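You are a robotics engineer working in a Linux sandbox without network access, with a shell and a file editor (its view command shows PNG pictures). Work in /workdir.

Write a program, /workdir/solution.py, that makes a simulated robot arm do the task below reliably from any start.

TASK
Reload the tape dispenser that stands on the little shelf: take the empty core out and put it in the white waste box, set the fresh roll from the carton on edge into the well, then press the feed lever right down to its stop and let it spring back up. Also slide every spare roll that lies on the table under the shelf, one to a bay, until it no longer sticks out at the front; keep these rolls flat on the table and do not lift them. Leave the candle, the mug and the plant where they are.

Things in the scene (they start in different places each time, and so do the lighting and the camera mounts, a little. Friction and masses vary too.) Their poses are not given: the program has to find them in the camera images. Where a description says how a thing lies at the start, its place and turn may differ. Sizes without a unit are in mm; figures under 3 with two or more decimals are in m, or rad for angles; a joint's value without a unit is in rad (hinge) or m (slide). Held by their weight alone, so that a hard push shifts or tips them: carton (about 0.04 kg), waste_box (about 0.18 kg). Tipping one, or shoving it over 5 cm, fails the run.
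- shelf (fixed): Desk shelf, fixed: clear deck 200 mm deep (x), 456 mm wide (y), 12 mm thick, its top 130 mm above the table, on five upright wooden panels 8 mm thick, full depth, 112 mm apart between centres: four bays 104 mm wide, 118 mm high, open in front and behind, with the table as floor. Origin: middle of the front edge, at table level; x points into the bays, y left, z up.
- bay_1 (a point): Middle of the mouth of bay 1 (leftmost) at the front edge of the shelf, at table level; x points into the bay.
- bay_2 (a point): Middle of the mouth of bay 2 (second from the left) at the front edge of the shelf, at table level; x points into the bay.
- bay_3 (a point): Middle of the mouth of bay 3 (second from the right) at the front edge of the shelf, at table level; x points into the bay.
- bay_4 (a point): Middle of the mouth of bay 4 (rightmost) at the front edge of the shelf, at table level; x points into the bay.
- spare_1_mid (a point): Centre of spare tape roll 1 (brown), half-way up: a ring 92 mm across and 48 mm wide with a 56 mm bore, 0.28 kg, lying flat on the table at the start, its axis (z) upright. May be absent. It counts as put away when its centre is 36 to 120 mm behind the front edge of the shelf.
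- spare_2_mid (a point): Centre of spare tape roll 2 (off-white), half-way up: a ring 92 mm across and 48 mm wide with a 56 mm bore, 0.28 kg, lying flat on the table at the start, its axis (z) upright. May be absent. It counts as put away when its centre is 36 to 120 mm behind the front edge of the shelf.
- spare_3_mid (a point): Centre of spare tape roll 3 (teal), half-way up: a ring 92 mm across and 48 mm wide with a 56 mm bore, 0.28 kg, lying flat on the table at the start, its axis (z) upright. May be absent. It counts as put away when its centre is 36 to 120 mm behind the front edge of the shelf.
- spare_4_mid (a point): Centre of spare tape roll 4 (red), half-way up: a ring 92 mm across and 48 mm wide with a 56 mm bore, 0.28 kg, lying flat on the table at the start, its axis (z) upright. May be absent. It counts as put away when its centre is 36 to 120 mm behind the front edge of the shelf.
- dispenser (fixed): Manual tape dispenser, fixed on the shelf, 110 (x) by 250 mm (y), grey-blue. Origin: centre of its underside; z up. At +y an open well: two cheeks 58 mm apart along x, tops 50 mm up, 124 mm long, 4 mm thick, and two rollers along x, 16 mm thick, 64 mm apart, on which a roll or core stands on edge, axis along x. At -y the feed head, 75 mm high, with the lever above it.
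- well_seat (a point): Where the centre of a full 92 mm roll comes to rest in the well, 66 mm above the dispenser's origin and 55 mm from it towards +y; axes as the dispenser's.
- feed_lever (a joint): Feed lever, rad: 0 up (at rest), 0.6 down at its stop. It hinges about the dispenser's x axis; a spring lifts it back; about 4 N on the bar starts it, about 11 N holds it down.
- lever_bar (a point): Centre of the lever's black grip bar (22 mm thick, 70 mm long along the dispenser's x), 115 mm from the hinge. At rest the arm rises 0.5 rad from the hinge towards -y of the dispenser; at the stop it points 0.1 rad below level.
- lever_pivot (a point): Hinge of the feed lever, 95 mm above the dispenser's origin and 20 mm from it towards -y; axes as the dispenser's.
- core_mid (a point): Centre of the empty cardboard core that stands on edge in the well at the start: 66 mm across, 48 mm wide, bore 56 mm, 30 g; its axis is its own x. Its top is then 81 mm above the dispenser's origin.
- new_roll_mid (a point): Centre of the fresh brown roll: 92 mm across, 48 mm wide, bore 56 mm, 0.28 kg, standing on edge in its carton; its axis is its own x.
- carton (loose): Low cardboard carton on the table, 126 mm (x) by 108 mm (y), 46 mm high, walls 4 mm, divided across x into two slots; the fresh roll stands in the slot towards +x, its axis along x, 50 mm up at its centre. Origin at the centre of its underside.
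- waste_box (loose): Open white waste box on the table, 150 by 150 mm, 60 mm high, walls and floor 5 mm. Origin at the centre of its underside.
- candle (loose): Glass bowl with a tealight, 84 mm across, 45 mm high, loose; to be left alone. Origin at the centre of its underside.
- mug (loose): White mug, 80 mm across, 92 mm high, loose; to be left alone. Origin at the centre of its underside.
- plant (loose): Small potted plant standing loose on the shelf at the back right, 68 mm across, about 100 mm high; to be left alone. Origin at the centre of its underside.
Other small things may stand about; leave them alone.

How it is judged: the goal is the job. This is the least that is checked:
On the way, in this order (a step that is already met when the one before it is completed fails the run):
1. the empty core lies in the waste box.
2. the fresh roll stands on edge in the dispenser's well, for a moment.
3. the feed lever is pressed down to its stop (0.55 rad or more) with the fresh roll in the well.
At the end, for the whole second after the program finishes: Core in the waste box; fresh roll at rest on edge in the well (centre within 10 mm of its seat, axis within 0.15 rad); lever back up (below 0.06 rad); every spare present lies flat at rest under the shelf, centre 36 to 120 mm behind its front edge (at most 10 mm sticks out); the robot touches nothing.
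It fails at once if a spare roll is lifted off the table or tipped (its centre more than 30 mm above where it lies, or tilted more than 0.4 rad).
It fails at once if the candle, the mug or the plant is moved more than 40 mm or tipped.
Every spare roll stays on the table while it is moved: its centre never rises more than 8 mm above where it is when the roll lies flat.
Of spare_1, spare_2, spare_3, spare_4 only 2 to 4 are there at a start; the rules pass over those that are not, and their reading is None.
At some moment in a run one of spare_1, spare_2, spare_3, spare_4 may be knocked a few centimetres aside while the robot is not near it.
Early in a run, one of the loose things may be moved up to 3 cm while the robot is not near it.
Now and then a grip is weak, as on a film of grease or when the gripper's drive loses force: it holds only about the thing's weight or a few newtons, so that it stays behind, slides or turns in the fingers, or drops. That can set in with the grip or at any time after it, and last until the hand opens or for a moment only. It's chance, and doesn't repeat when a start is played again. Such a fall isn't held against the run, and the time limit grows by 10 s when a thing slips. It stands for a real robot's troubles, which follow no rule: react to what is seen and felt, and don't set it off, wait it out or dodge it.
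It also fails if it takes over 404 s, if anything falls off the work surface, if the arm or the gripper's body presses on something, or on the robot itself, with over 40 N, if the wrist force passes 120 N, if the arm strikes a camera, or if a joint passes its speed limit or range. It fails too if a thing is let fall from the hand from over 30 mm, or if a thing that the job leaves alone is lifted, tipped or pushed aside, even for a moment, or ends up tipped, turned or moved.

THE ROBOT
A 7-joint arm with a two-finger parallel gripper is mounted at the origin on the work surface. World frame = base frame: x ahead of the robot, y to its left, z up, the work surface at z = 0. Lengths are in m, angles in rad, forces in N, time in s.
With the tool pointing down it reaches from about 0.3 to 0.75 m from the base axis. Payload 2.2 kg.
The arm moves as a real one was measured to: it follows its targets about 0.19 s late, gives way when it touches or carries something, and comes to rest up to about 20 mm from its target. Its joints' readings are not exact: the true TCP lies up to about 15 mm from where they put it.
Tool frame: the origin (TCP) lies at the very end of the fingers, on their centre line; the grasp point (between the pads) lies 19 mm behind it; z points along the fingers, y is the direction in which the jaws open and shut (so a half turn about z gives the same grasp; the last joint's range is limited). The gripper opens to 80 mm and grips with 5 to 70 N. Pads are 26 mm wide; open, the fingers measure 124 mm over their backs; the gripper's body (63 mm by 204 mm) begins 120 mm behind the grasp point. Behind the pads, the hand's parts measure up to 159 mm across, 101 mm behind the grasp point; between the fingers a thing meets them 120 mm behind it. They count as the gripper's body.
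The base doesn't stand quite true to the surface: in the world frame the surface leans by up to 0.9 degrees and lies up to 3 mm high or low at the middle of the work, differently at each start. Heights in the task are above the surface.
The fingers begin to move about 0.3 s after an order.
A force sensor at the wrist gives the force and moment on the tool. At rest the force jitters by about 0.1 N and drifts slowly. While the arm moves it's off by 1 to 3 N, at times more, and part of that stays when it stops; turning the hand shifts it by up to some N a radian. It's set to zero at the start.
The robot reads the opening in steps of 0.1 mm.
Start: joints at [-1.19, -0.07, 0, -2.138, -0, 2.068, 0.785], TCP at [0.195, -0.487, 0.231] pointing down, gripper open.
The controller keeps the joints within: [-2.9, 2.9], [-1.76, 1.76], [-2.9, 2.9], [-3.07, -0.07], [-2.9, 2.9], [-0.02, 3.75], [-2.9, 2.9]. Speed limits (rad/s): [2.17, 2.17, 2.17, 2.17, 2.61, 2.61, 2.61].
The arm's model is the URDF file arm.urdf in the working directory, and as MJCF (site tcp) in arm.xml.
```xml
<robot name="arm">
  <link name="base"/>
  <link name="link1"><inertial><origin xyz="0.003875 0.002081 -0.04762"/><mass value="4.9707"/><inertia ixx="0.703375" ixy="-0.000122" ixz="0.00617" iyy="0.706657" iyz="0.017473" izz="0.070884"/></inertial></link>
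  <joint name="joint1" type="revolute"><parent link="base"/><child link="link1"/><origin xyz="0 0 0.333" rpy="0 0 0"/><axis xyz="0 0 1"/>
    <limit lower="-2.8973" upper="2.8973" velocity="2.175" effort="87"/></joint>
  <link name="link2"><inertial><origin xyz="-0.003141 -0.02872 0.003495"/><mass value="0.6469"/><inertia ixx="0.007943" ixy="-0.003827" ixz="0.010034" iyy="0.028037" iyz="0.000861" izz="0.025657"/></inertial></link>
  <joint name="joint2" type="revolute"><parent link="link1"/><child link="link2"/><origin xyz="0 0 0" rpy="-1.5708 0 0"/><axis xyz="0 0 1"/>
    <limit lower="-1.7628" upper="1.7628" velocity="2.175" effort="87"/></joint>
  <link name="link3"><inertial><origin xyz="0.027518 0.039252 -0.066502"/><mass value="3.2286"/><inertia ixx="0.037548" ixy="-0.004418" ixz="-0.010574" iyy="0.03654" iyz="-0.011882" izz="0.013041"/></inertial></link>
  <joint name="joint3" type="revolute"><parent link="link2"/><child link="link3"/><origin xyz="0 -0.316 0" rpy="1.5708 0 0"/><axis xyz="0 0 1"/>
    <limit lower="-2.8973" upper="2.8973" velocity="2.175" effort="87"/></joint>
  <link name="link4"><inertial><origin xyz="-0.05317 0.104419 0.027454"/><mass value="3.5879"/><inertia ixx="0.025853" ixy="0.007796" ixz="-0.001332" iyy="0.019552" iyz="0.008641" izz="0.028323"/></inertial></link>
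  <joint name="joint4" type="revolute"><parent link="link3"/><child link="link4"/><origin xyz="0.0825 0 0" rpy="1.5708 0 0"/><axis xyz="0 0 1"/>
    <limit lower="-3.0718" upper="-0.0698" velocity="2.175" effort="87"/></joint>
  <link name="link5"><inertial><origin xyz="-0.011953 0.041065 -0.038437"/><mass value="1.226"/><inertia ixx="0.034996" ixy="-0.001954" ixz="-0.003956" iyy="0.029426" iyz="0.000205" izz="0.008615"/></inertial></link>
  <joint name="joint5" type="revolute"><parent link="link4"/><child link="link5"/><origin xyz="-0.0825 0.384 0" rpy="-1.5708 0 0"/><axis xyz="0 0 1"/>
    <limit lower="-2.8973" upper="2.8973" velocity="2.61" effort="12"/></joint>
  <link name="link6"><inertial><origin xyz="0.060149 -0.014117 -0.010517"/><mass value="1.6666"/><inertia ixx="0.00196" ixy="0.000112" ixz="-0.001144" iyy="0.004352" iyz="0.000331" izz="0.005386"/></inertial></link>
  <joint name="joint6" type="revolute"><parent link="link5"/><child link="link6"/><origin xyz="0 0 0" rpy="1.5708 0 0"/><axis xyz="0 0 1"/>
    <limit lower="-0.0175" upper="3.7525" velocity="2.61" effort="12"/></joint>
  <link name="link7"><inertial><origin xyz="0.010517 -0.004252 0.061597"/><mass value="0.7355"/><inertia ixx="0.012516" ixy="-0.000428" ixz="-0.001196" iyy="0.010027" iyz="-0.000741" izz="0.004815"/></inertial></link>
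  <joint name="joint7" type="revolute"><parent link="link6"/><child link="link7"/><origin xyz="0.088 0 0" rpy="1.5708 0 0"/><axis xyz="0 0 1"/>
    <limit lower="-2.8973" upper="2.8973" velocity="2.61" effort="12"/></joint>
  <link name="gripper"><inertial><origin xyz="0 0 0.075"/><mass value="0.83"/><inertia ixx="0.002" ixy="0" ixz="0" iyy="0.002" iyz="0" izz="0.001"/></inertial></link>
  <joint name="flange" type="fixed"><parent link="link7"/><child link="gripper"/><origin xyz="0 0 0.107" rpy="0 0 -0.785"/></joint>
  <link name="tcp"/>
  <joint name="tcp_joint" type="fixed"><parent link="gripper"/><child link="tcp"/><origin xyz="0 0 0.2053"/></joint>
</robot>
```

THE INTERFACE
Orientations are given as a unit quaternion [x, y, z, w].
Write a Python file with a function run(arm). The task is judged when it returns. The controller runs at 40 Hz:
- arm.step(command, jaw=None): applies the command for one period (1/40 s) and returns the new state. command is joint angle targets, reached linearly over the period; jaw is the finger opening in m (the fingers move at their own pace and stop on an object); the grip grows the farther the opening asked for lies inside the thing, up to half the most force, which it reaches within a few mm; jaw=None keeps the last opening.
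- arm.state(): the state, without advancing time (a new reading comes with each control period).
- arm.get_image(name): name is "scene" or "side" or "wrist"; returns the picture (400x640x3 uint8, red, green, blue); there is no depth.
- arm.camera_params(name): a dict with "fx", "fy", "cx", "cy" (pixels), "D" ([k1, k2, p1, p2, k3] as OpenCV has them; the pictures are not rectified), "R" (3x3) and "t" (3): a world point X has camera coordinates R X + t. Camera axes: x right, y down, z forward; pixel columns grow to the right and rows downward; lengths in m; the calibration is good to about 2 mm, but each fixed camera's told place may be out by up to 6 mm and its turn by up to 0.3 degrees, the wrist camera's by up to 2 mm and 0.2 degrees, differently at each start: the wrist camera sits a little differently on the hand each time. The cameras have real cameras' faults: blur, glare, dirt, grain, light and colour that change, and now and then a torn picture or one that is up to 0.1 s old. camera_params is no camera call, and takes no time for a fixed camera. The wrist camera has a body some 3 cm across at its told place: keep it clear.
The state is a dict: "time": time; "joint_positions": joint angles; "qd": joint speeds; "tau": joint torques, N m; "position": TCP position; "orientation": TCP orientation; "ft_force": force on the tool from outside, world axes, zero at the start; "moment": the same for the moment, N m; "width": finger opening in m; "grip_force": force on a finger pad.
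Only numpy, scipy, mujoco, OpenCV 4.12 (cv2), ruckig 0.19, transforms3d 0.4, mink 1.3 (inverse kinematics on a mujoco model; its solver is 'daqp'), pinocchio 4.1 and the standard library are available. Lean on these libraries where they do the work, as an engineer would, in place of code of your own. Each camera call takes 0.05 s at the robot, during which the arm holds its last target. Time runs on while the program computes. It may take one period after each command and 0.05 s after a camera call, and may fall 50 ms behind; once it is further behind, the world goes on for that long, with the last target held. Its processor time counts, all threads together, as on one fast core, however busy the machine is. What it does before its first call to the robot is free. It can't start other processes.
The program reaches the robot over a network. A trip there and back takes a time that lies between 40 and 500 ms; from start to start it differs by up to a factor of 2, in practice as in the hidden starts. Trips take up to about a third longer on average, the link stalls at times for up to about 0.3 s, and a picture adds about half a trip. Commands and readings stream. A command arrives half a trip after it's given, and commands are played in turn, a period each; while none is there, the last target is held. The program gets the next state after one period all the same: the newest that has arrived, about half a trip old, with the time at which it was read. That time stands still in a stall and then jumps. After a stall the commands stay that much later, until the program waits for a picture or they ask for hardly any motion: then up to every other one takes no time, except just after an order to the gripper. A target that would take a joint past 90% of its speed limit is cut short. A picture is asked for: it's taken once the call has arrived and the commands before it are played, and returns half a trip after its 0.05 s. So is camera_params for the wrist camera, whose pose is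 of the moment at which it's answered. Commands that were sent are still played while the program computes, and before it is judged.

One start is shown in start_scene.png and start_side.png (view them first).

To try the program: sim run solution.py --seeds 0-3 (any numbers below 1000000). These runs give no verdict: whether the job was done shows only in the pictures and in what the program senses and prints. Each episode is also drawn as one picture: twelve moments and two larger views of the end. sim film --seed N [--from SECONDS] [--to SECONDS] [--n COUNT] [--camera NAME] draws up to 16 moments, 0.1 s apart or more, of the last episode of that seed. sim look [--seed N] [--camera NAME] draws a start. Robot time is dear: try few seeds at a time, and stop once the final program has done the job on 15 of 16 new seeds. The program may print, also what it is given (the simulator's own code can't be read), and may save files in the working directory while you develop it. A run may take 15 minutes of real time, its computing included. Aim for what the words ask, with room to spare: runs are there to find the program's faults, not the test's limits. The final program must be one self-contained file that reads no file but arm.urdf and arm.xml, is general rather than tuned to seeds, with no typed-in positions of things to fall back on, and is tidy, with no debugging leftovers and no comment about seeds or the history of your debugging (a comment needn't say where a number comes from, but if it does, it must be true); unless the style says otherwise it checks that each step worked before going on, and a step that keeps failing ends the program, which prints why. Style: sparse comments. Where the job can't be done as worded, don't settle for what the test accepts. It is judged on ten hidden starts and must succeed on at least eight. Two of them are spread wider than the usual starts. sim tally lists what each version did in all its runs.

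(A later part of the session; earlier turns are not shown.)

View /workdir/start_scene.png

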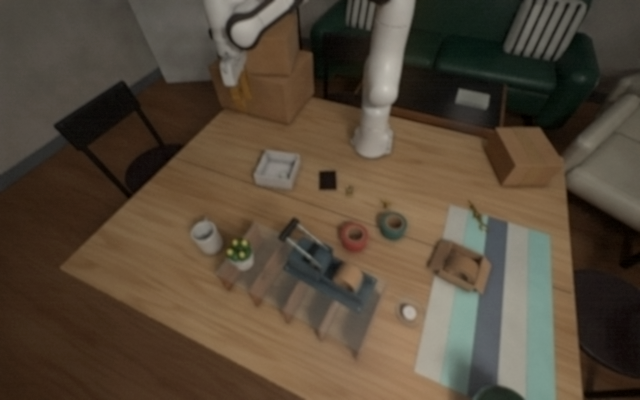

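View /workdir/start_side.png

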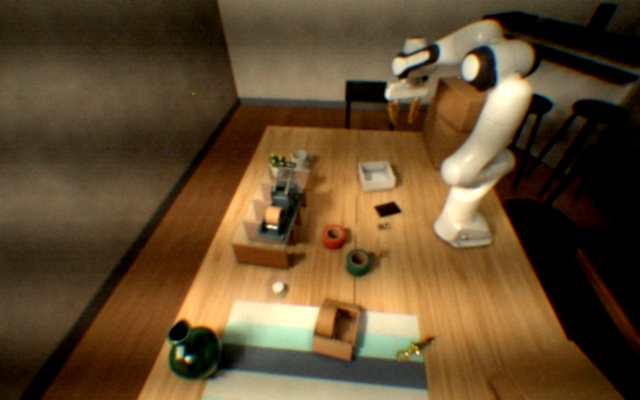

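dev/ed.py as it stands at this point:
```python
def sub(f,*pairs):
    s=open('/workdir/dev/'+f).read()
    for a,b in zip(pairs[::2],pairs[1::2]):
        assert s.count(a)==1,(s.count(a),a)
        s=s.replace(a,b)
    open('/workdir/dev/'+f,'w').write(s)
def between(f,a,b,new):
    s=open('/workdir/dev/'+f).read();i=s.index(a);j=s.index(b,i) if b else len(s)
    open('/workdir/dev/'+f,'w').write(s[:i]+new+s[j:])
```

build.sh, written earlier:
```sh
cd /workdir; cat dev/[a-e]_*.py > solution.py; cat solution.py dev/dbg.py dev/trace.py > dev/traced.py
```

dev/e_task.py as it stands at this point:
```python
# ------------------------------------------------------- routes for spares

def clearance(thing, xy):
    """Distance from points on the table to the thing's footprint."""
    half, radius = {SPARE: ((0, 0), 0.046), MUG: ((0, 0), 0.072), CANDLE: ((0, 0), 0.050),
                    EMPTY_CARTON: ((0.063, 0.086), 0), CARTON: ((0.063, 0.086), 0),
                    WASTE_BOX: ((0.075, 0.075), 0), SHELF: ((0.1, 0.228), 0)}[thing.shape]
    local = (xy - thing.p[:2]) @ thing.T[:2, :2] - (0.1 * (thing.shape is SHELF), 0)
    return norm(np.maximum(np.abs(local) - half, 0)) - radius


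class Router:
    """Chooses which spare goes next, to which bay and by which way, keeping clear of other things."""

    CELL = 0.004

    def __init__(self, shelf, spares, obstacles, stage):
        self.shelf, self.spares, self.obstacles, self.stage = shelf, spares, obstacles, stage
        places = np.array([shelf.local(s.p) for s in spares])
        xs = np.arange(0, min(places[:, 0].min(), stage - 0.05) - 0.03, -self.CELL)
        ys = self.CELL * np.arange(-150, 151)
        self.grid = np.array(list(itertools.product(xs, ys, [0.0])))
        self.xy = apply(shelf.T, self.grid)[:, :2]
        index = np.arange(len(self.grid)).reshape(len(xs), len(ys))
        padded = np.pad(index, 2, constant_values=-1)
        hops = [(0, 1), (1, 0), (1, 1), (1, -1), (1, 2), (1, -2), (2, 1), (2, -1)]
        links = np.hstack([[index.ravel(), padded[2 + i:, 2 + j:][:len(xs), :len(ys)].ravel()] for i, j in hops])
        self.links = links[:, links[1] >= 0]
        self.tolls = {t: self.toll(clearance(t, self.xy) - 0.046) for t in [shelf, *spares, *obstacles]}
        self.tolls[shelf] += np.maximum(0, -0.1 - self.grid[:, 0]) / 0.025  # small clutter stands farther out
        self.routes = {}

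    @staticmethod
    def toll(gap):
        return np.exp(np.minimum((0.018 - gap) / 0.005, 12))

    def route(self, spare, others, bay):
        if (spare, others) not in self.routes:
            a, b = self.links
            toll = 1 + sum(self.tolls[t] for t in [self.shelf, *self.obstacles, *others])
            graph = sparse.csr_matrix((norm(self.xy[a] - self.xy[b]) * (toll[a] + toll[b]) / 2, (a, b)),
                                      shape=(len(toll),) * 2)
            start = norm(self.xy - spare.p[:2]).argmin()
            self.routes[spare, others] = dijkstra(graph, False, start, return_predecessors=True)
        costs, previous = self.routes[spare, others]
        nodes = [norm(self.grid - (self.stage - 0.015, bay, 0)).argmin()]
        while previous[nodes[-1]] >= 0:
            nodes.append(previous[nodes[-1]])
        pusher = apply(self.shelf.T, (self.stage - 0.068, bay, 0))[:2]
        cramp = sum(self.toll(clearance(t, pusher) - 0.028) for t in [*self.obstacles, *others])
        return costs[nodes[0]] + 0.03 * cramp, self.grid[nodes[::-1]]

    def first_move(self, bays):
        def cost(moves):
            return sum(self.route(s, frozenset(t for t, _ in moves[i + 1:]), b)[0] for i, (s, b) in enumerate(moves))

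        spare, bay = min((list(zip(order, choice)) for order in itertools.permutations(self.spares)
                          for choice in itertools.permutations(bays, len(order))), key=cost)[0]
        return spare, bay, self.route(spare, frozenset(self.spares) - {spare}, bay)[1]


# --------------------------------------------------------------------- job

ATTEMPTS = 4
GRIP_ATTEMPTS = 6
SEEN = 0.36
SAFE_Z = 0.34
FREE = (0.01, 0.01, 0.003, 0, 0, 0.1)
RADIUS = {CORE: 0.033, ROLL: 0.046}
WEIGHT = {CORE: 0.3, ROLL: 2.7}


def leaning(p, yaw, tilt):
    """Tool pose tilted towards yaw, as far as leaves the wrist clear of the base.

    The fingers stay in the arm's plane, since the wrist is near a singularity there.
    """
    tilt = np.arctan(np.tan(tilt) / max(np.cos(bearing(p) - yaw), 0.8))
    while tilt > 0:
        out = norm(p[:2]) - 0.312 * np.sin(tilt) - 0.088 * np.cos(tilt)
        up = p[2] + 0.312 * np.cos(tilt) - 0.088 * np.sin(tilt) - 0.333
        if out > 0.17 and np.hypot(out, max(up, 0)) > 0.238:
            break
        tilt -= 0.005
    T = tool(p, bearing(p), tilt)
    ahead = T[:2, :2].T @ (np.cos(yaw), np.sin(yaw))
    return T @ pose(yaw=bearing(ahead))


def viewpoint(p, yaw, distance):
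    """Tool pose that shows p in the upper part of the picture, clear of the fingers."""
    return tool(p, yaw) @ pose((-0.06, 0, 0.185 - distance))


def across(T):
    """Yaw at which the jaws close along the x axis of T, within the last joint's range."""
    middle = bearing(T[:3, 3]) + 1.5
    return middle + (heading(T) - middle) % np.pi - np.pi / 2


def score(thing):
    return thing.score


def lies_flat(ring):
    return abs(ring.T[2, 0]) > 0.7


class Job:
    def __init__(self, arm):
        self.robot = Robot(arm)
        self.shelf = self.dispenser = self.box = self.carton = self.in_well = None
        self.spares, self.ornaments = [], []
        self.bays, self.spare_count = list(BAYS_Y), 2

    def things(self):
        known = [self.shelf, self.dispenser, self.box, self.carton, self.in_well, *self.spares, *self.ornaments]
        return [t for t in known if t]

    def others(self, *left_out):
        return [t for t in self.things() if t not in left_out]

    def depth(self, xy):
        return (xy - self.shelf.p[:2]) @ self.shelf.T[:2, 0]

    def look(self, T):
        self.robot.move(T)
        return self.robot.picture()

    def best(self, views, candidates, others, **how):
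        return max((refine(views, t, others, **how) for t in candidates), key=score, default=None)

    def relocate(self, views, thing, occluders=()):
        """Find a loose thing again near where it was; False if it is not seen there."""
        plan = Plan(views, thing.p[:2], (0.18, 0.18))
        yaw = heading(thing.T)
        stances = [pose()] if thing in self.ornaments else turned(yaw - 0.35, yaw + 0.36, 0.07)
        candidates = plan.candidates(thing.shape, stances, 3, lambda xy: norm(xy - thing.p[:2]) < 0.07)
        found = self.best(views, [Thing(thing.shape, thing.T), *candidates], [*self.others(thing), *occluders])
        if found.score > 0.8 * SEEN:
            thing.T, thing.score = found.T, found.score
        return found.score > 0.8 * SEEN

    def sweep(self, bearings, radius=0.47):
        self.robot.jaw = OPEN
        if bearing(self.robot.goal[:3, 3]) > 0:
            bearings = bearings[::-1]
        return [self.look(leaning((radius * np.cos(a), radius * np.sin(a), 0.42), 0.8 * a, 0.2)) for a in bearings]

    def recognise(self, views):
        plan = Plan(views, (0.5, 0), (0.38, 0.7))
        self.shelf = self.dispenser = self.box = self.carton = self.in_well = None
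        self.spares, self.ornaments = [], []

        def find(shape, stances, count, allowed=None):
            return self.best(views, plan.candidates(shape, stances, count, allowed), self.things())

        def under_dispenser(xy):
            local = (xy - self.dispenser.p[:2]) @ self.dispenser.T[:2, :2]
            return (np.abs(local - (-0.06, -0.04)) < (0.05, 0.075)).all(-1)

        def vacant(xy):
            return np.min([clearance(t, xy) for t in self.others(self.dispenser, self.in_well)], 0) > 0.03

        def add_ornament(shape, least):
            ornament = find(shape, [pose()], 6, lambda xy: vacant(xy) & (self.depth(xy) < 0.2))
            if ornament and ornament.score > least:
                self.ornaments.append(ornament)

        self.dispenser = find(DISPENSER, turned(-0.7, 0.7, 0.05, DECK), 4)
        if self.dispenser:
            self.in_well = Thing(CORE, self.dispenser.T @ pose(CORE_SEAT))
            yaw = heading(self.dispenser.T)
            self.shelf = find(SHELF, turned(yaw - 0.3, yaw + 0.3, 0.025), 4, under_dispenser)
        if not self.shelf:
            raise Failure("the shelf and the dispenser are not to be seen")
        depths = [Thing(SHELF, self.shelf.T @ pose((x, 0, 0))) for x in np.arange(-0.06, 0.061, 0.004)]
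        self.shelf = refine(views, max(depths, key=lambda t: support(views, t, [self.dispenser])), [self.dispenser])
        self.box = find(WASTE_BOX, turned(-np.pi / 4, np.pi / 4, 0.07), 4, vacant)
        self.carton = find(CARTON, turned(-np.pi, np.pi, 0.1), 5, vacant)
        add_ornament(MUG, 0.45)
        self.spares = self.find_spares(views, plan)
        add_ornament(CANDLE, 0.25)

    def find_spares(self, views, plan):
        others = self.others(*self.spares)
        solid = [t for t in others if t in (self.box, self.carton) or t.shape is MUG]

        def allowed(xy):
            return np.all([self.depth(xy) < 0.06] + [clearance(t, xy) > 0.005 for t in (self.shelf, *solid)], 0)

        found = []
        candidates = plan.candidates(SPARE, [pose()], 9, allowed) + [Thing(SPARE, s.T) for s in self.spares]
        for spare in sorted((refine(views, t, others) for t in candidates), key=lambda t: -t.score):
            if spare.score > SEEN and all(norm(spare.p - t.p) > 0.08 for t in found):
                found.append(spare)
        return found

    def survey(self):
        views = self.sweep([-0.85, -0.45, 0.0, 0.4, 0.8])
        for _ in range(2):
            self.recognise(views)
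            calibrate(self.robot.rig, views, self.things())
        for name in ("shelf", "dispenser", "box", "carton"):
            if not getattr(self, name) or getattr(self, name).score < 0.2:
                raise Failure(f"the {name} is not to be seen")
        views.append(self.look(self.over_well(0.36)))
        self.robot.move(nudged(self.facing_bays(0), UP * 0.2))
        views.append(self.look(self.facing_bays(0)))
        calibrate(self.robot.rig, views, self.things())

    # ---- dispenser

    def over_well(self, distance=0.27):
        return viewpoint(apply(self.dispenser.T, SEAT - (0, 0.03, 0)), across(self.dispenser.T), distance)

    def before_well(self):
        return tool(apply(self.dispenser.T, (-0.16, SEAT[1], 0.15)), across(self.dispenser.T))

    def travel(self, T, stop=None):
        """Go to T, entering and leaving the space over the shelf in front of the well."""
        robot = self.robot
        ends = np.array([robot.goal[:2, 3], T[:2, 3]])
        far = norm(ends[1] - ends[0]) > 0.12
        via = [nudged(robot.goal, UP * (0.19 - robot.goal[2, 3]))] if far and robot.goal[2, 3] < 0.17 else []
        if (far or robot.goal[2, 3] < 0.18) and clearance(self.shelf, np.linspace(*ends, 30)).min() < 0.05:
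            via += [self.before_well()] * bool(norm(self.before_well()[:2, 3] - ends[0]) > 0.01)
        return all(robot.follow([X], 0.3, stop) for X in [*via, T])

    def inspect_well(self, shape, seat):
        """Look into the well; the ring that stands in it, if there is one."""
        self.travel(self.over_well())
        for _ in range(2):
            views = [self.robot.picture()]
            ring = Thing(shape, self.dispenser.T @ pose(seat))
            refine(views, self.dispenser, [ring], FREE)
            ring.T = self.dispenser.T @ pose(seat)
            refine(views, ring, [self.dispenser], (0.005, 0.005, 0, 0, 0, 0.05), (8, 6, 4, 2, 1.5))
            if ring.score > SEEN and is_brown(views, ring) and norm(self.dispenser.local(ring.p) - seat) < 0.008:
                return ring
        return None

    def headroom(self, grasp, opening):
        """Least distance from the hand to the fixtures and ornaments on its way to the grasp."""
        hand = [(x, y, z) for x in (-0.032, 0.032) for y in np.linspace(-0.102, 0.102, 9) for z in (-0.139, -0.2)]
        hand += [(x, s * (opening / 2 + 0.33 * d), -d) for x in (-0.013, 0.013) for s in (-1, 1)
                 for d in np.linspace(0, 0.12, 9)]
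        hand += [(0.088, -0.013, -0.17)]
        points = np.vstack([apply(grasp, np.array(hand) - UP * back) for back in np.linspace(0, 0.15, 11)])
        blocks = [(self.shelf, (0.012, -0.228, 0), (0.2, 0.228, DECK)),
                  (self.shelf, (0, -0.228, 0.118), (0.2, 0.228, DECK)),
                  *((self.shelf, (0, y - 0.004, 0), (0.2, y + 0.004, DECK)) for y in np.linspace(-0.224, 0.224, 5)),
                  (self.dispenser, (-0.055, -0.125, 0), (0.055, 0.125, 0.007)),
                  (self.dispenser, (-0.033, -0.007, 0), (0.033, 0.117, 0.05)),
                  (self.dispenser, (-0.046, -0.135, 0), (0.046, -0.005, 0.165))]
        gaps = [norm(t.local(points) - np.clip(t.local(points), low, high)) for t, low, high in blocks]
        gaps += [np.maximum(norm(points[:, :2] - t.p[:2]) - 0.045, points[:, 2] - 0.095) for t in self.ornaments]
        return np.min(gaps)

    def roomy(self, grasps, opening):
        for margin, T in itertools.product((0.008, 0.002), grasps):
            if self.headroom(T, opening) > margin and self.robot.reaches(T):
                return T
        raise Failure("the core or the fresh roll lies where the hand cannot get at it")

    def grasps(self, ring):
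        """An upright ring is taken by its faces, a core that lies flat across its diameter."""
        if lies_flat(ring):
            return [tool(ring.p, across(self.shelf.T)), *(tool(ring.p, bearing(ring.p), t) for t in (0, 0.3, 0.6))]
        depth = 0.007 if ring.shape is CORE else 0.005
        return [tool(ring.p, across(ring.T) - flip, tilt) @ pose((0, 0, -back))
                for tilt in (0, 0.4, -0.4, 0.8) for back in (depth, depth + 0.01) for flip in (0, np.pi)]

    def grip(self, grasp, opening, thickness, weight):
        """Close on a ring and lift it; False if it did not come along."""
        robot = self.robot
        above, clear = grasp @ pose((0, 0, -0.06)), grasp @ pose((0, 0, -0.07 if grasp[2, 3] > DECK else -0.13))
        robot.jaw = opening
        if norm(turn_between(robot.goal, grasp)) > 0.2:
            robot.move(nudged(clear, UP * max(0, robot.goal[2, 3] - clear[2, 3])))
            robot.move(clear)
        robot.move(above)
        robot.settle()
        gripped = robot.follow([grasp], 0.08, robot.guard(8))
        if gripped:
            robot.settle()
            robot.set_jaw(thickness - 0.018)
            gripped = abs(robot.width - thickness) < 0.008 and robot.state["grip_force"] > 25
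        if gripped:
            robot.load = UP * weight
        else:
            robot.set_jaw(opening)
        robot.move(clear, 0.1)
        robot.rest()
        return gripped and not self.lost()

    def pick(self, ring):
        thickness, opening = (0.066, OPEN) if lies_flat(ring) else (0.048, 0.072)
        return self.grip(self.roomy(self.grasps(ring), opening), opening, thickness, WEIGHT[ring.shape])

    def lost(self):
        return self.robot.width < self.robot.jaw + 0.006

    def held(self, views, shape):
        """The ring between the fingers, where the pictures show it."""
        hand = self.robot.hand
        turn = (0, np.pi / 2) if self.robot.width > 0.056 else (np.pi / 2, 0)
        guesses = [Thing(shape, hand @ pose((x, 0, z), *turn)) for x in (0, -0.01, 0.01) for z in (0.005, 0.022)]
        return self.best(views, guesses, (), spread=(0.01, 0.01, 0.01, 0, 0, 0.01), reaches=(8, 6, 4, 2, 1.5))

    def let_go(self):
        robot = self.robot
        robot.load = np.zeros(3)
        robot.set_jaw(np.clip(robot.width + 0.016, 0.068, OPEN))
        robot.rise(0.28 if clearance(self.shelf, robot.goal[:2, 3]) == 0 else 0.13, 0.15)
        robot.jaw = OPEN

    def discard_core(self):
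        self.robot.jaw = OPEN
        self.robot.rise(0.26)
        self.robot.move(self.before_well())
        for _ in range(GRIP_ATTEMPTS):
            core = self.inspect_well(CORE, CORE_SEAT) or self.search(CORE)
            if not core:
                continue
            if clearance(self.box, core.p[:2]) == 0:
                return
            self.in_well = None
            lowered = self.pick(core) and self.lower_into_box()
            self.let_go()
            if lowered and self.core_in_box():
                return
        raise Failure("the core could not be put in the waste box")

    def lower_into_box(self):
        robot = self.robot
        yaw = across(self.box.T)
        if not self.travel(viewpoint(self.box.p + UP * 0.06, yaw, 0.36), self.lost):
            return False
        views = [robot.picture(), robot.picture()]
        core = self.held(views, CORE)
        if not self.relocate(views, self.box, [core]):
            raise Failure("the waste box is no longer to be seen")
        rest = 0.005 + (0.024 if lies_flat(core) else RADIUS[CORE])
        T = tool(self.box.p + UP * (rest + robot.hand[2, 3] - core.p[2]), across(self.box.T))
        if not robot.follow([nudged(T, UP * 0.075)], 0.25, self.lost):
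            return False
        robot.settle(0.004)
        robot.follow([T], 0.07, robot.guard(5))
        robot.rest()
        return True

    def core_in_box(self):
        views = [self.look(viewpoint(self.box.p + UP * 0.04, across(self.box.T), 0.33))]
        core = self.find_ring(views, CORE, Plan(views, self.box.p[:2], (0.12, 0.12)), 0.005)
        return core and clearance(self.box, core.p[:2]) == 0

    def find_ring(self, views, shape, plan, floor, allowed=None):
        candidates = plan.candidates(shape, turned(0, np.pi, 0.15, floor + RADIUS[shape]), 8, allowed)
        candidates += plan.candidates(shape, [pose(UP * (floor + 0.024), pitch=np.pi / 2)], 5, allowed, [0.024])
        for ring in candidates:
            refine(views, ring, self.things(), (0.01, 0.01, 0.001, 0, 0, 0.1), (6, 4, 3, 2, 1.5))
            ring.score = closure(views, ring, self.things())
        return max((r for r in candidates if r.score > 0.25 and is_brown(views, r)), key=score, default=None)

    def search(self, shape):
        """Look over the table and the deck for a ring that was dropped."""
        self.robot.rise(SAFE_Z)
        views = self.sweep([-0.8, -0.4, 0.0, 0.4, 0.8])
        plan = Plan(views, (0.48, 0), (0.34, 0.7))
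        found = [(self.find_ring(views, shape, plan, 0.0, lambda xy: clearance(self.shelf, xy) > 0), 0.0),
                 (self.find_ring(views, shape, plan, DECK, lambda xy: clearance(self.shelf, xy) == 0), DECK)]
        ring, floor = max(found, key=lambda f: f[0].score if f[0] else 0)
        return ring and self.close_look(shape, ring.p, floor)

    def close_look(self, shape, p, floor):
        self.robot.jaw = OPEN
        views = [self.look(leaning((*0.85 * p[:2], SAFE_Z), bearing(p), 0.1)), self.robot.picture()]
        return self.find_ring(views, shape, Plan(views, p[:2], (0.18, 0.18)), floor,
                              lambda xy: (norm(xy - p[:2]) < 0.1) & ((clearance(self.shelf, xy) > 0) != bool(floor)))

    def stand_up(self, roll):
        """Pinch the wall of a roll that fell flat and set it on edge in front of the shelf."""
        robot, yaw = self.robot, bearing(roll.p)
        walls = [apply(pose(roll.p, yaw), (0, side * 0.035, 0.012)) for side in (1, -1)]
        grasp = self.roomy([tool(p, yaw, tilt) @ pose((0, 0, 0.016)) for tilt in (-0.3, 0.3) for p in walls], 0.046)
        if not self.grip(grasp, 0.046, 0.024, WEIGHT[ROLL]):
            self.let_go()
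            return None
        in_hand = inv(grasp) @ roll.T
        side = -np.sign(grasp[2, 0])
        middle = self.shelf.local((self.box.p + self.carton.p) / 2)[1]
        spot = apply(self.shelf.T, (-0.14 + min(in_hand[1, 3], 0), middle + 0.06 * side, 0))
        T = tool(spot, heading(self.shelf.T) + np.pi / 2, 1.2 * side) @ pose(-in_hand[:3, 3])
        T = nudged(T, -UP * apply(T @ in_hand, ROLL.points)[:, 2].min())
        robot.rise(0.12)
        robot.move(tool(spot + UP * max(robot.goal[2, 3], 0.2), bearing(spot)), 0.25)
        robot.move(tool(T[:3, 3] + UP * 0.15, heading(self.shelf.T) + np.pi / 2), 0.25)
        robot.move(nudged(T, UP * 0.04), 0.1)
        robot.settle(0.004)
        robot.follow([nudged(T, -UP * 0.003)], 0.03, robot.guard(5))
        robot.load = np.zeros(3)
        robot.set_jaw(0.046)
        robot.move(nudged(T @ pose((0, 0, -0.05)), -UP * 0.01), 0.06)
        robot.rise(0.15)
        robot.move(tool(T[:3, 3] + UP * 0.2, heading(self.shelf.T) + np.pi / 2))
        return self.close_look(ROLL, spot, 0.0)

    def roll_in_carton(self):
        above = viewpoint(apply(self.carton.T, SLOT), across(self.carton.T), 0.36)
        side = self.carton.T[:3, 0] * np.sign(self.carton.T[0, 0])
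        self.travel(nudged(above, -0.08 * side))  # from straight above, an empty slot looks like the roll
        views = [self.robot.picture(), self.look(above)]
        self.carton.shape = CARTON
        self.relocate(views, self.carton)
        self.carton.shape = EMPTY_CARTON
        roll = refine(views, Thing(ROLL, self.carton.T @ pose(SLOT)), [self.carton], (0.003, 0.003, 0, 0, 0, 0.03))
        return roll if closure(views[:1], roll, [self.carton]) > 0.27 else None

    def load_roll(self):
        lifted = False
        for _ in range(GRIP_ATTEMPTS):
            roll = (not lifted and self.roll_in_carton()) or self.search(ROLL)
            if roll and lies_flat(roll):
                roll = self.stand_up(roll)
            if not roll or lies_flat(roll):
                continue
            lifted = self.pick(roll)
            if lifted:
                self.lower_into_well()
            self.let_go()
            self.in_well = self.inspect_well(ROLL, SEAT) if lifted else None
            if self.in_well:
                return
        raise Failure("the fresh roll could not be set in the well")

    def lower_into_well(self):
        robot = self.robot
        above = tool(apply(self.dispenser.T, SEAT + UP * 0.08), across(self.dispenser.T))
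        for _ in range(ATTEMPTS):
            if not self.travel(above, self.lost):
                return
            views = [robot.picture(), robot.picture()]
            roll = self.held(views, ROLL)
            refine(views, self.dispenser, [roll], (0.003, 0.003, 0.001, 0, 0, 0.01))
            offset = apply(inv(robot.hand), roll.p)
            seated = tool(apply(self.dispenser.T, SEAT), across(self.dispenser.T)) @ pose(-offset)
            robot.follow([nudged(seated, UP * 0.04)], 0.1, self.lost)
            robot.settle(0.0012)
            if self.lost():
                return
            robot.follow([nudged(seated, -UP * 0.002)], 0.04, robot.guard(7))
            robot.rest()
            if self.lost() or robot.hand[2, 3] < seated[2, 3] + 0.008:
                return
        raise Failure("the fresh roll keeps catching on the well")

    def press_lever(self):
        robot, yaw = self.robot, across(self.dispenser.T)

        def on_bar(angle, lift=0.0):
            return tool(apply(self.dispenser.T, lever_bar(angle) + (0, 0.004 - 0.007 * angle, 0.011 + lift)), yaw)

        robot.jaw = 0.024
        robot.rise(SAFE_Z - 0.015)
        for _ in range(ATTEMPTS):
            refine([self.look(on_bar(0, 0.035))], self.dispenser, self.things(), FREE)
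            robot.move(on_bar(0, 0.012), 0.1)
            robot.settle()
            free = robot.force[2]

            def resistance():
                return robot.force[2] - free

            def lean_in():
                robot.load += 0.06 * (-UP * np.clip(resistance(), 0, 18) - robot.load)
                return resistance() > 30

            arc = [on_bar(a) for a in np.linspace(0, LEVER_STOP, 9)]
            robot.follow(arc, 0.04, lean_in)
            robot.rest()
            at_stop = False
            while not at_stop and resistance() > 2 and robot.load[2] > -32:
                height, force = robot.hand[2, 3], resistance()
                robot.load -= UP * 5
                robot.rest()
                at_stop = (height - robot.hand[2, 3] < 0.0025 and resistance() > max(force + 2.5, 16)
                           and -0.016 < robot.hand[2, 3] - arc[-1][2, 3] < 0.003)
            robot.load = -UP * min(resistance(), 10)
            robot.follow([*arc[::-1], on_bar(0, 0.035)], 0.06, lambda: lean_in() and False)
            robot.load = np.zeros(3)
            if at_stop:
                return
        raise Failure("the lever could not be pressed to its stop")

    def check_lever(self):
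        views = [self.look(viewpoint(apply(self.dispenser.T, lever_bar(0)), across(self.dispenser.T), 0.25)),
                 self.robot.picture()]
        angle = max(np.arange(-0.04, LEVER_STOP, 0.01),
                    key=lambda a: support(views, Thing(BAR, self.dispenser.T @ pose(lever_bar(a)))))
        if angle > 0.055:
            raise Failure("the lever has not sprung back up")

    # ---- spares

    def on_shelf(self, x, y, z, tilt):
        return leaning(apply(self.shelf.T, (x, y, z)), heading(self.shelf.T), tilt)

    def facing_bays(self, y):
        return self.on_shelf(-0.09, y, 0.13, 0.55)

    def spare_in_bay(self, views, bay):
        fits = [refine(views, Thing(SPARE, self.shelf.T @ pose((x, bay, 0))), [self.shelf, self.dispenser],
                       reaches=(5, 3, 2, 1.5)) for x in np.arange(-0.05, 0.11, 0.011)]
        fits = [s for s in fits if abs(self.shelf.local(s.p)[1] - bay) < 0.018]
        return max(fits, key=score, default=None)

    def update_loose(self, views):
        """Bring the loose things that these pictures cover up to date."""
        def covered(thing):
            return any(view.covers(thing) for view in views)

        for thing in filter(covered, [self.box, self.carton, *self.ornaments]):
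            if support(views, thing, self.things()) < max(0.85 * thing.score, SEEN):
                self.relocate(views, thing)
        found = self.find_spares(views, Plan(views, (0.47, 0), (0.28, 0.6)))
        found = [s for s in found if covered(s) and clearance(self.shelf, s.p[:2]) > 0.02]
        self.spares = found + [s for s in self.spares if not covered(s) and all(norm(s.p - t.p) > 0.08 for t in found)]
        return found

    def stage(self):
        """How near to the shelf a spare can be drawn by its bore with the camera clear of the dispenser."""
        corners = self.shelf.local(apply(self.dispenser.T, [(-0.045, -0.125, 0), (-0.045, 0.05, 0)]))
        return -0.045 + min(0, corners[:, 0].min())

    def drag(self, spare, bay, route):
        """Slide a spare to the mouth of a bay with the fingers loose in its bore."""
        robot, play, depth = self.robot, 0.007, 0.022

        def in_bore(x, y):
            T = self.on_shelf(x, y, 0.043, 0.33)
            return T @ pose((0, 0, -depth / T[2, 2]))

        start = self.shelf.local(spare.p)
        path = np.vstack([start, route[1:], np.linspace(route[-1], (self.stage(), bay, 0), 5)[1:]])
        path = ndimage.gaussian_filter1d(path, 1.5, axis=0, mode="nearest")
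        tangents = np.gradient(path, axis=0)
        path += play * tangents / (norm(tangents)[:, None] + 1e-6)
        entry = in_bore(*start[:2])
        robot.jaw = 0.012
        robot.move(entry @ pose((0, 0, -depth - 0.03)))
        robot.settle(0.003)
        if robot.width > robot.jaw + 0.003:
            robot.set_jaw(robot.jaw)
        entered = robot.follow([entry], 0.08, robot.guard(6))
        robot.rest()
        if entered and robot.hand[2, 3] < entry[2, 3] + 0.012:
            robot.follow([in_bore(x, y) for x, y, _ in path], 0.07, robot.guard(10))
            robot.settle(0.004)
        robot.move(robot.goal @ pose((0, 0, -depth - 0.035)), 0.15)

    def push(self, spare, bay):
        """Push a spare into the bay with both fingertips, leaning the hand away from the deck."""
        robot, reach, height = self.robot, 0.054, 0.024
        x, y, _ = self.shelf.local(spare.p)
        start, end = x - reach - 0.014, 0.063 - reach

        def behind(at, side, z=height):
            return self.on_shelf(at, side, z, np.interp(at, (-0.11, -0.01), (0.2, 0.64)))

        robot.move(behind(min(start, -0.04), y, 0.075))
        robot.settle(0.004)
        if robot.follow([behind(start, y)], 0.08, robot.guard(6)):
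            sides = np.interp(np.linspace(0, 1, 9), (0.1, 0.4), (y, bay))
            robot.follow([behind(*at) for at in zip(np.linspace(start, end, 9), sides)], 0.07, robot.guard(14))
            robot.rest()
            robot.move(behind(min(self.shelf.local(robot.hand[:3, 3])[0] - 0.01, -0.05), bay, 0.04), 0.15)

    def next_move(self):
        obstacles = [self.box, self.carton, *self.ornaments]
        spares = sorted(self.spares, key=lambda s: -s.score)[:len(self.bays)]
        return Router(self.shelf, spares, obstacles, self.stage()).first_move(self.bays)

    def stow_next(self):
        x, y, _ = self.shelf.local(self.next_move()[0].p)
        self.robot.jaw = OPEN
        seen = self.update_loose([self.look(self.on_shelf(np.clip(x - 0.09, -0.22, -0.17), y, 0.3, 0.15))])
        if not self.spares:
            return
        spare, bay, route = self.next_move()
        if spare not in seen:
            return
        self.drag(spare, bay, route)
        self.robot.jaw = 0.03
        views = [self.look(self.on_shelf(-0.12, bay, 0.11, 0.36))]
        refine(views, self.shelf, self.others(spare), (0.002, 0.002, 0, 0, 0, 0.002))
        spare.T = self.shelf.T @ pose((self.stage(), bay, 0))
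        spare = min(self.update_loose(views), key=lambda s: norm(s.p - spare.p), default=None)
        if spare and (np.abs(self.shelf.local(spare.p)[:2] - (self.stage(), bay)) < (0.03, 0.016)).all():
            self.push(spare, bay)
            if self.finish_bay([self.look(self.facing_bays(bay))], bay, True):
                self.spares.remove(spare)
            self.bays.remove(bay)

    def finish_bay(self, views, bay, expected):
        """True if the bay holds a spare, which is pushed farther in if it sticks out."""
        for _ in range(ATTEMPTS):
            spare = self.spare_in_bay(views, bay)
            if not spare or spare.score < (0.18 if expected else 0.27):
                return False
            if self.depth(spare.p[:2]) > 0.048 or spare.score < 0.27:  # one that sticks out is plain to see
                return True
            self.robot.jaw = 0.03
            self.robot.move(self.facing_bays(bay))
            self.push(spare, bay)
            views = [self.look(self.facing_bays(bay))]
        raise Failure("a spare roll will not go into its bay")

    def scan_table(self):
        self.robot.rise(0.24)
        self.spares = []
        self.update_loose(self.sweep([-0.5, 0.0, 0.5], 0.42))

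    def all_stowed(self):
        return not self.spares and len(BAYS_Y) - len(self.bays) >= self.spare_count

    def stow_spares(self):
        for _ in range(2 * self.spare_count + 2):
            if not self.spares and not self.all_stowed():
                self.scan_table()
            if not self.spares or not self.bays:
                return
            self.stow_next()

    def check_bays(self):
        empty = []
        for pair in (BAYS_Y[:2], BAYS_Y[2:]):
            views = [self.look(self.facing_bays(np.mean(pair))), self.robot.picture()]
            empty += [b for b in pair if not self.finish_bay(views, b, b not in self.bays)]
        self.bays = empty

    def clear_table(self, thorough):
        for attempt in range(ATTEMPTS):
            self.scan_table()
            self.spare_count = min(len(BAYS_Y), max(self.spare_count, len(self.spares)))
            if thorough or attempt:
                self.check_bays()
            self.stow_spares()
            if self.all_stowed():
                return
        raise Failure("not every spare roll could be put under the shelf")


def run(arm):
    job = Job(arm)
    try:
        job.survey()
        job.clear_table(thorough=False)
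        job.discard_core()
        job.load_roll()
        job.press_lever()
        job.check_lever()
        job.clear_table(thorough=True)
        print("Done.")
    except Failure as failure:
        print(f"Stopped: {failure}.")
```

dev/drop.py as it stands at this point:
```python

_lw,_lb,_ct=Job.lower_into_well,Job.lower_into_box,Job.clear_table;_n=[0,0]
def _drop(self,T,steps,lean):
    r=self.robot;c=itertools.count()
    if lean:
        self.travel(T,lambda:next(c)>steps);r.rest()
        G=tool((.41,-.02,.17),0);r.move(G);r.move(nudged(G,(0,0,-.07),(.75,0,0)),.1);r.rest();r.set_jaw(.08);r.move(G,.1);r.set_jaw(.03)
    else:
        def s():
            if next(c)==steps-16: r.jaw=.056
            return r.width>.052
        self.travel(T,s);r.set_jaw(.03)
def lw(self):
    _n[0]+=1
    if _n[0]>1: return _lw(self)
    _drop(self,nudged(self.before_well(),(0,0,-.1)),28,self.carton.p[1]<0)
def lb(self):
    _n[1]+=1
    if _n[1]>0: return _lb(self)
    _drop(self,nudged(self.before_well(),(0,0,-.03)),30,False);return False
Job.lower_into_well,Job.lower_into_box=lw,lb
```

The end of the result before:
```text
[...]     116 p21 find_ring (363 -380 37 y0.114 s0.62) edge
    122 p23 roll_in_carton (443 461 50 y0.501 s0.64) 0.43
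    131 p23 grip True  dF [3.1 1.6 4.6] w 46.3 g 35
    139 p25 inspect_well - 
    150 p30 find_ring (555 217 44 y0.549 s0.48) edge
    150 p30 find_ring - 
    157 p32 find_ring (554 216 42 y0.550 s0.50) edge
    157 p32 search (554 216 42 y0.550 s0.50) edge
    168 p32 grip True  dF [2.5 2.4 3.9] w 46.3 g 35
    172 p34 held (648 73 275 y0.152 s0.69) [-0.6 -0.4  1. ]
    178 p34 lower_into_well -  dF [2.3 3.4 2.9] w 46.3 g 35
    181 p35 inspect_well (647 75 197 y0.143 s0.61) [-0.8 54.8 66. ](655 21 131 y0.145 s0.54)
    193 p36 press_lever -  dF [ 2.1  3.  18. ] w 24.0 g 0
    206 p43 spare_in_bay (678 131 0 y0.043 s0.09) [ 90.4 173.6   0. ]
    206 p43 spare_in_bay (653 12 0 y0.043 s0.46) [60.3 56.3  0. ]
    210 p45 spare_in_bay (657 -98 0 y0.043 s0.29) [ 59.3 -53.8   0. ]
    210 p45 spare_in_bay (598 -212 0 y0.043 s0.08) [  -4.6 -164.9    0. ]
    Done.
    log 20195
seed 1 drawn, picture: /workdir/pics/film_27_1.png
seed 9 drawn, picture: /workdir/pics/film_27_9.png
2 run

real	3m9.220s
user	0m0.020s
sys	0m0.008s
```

```bash
cd /workdir/dev; python - <<'E'
from ed import *
sub('e_task.py','(0.008, 0.002), grasps','(0.005, 0.002), grasps','depth = 0.007 if','depth = 0.008 if')
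sub('drop.py','(.75,0,0)),.1);r.rest();r.set_jaw(.08);r.move(G,.1)','(1.15,0,0)),.1);r.rest();r.set_jaw(.08);r.move(r.goal@pose((0,0,-.08)));r.rise(.2);r.move(nudged(G,UP*.05),.2)','self.carton.p[1]<0','True')
open('drop.py','a').write('def _pl(self): raise Failure("end of test")\nJob.press_lever=_pl\n')
E
sh build.sh; cd ..; sim run dev/dropped.py --seeds 1
```

```text
seed 1: ran (187.79 s, 23.2 s of it while the program computed)
  peaks (forces smoothed over 0.04 s; joint_speed as a share of its limit): {'wrist_N': 4.35, 'joint_speed': 0.56}
  printed:
    33 p6 survey - [(555 -31 0 y0.074 s0.60) (612 11 130 y0.052 s0.60) (346 277 0 y-0.116 s0.75) (442 -285 0 y0.065 s0.60) (609 66 178 y0.051 s0.00) (484 15 0 y0.003 s0.76) (399 -143 0 y-0.001 s0.56) (618 -378 0 y-0.000 s0.75) (652 355 0 y0.001 s0.49)][ 0.  10.3  4.3 -2.2  7.5 -2.7 19.9 -0.5  2.2 -2.4  0.5  2.7 -0.3 -4.4  0.8 -8. ]
    50 p10 drag -  dF [2.3 2.  2.4] w 12.0 g 0
    61 p12 drag -  dF [2.1 1.8 2.5] w 12.0 g 0
    69 p13 push - [-49.2  56.7   0. ](555 -31 0 y0.073 s0.56) dF [2.3 1.9 1.7] w 30.0 g 0
    71 p14 spare_in_bay (613 30 0 y0.073 s0.59) [62.1 56.6  0. ]
    82 p15 drag -  dF [2.2 2.8 1.7] w 12.0 g 0
    90 p16 push - [-50.3 -56.3   0. ](554 -31 0 y0.075 s0.61) dF [2.4 1.5 2. ] w 30.0 g 0
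    92 p17 spare_in_bay (619 -81 0 y0.075 s0.56) [ 60.7 -54.7   0. ]
    97 p18 inspect_well (609 66 180 y0.052 s0.78) [ 0.4 54.8 48. ](611 11 132 y0.054 s0.68)
    104 p18 grip True  dF [1.6 1.9 2.5] w 45.9 g 35
    108 p20 held (337 220 222 y-0.103 s0.77) [-0.8 -0.2 12.1]
    111 p20 lower_into_box True  dF [3.5 2.8 2.6] w 45.9 g 35
    115 p21 find_ring (347 277 37 y3.026 s0.52) edge
    121 p23 roll_in_carton (473 -284 50 y0.080 s0.69) 0.48
    129 p23 grip True  dF [1.7 1.6 3.2] w 46.3 g 35
    147 p25 inspect_well - 
    158 p30 find_ring (411 -11 45 y1.580 s0.39) edge
    158 p30 find_ring - 
    165 p32 find_ring (413 -12 42 y1.577 s0.46) edge
    165 p32 search (413 -12 42 y1.577 s0.46) edge
    173 p32 grip True  dF [2.  2.8 4.3] w 46.3 g 35
    178 p34 held (609 68 273 y0.041 s0.69) [ 0.3 -0.5  3.9]
    182 p34 lower_into_well -  dF [4.  2.8 2.3] w 46.3 g 35
    186 p35 inspect_well (607 65 198 y0.050 s0.74) [-1.9 54.6 66. ](612 11 132 y0.054 s0.66)
    Stopped: end of test.
    log 16228
seed 1 drawn, picture: /workdir/pics/film_28_1.png
1 run
```

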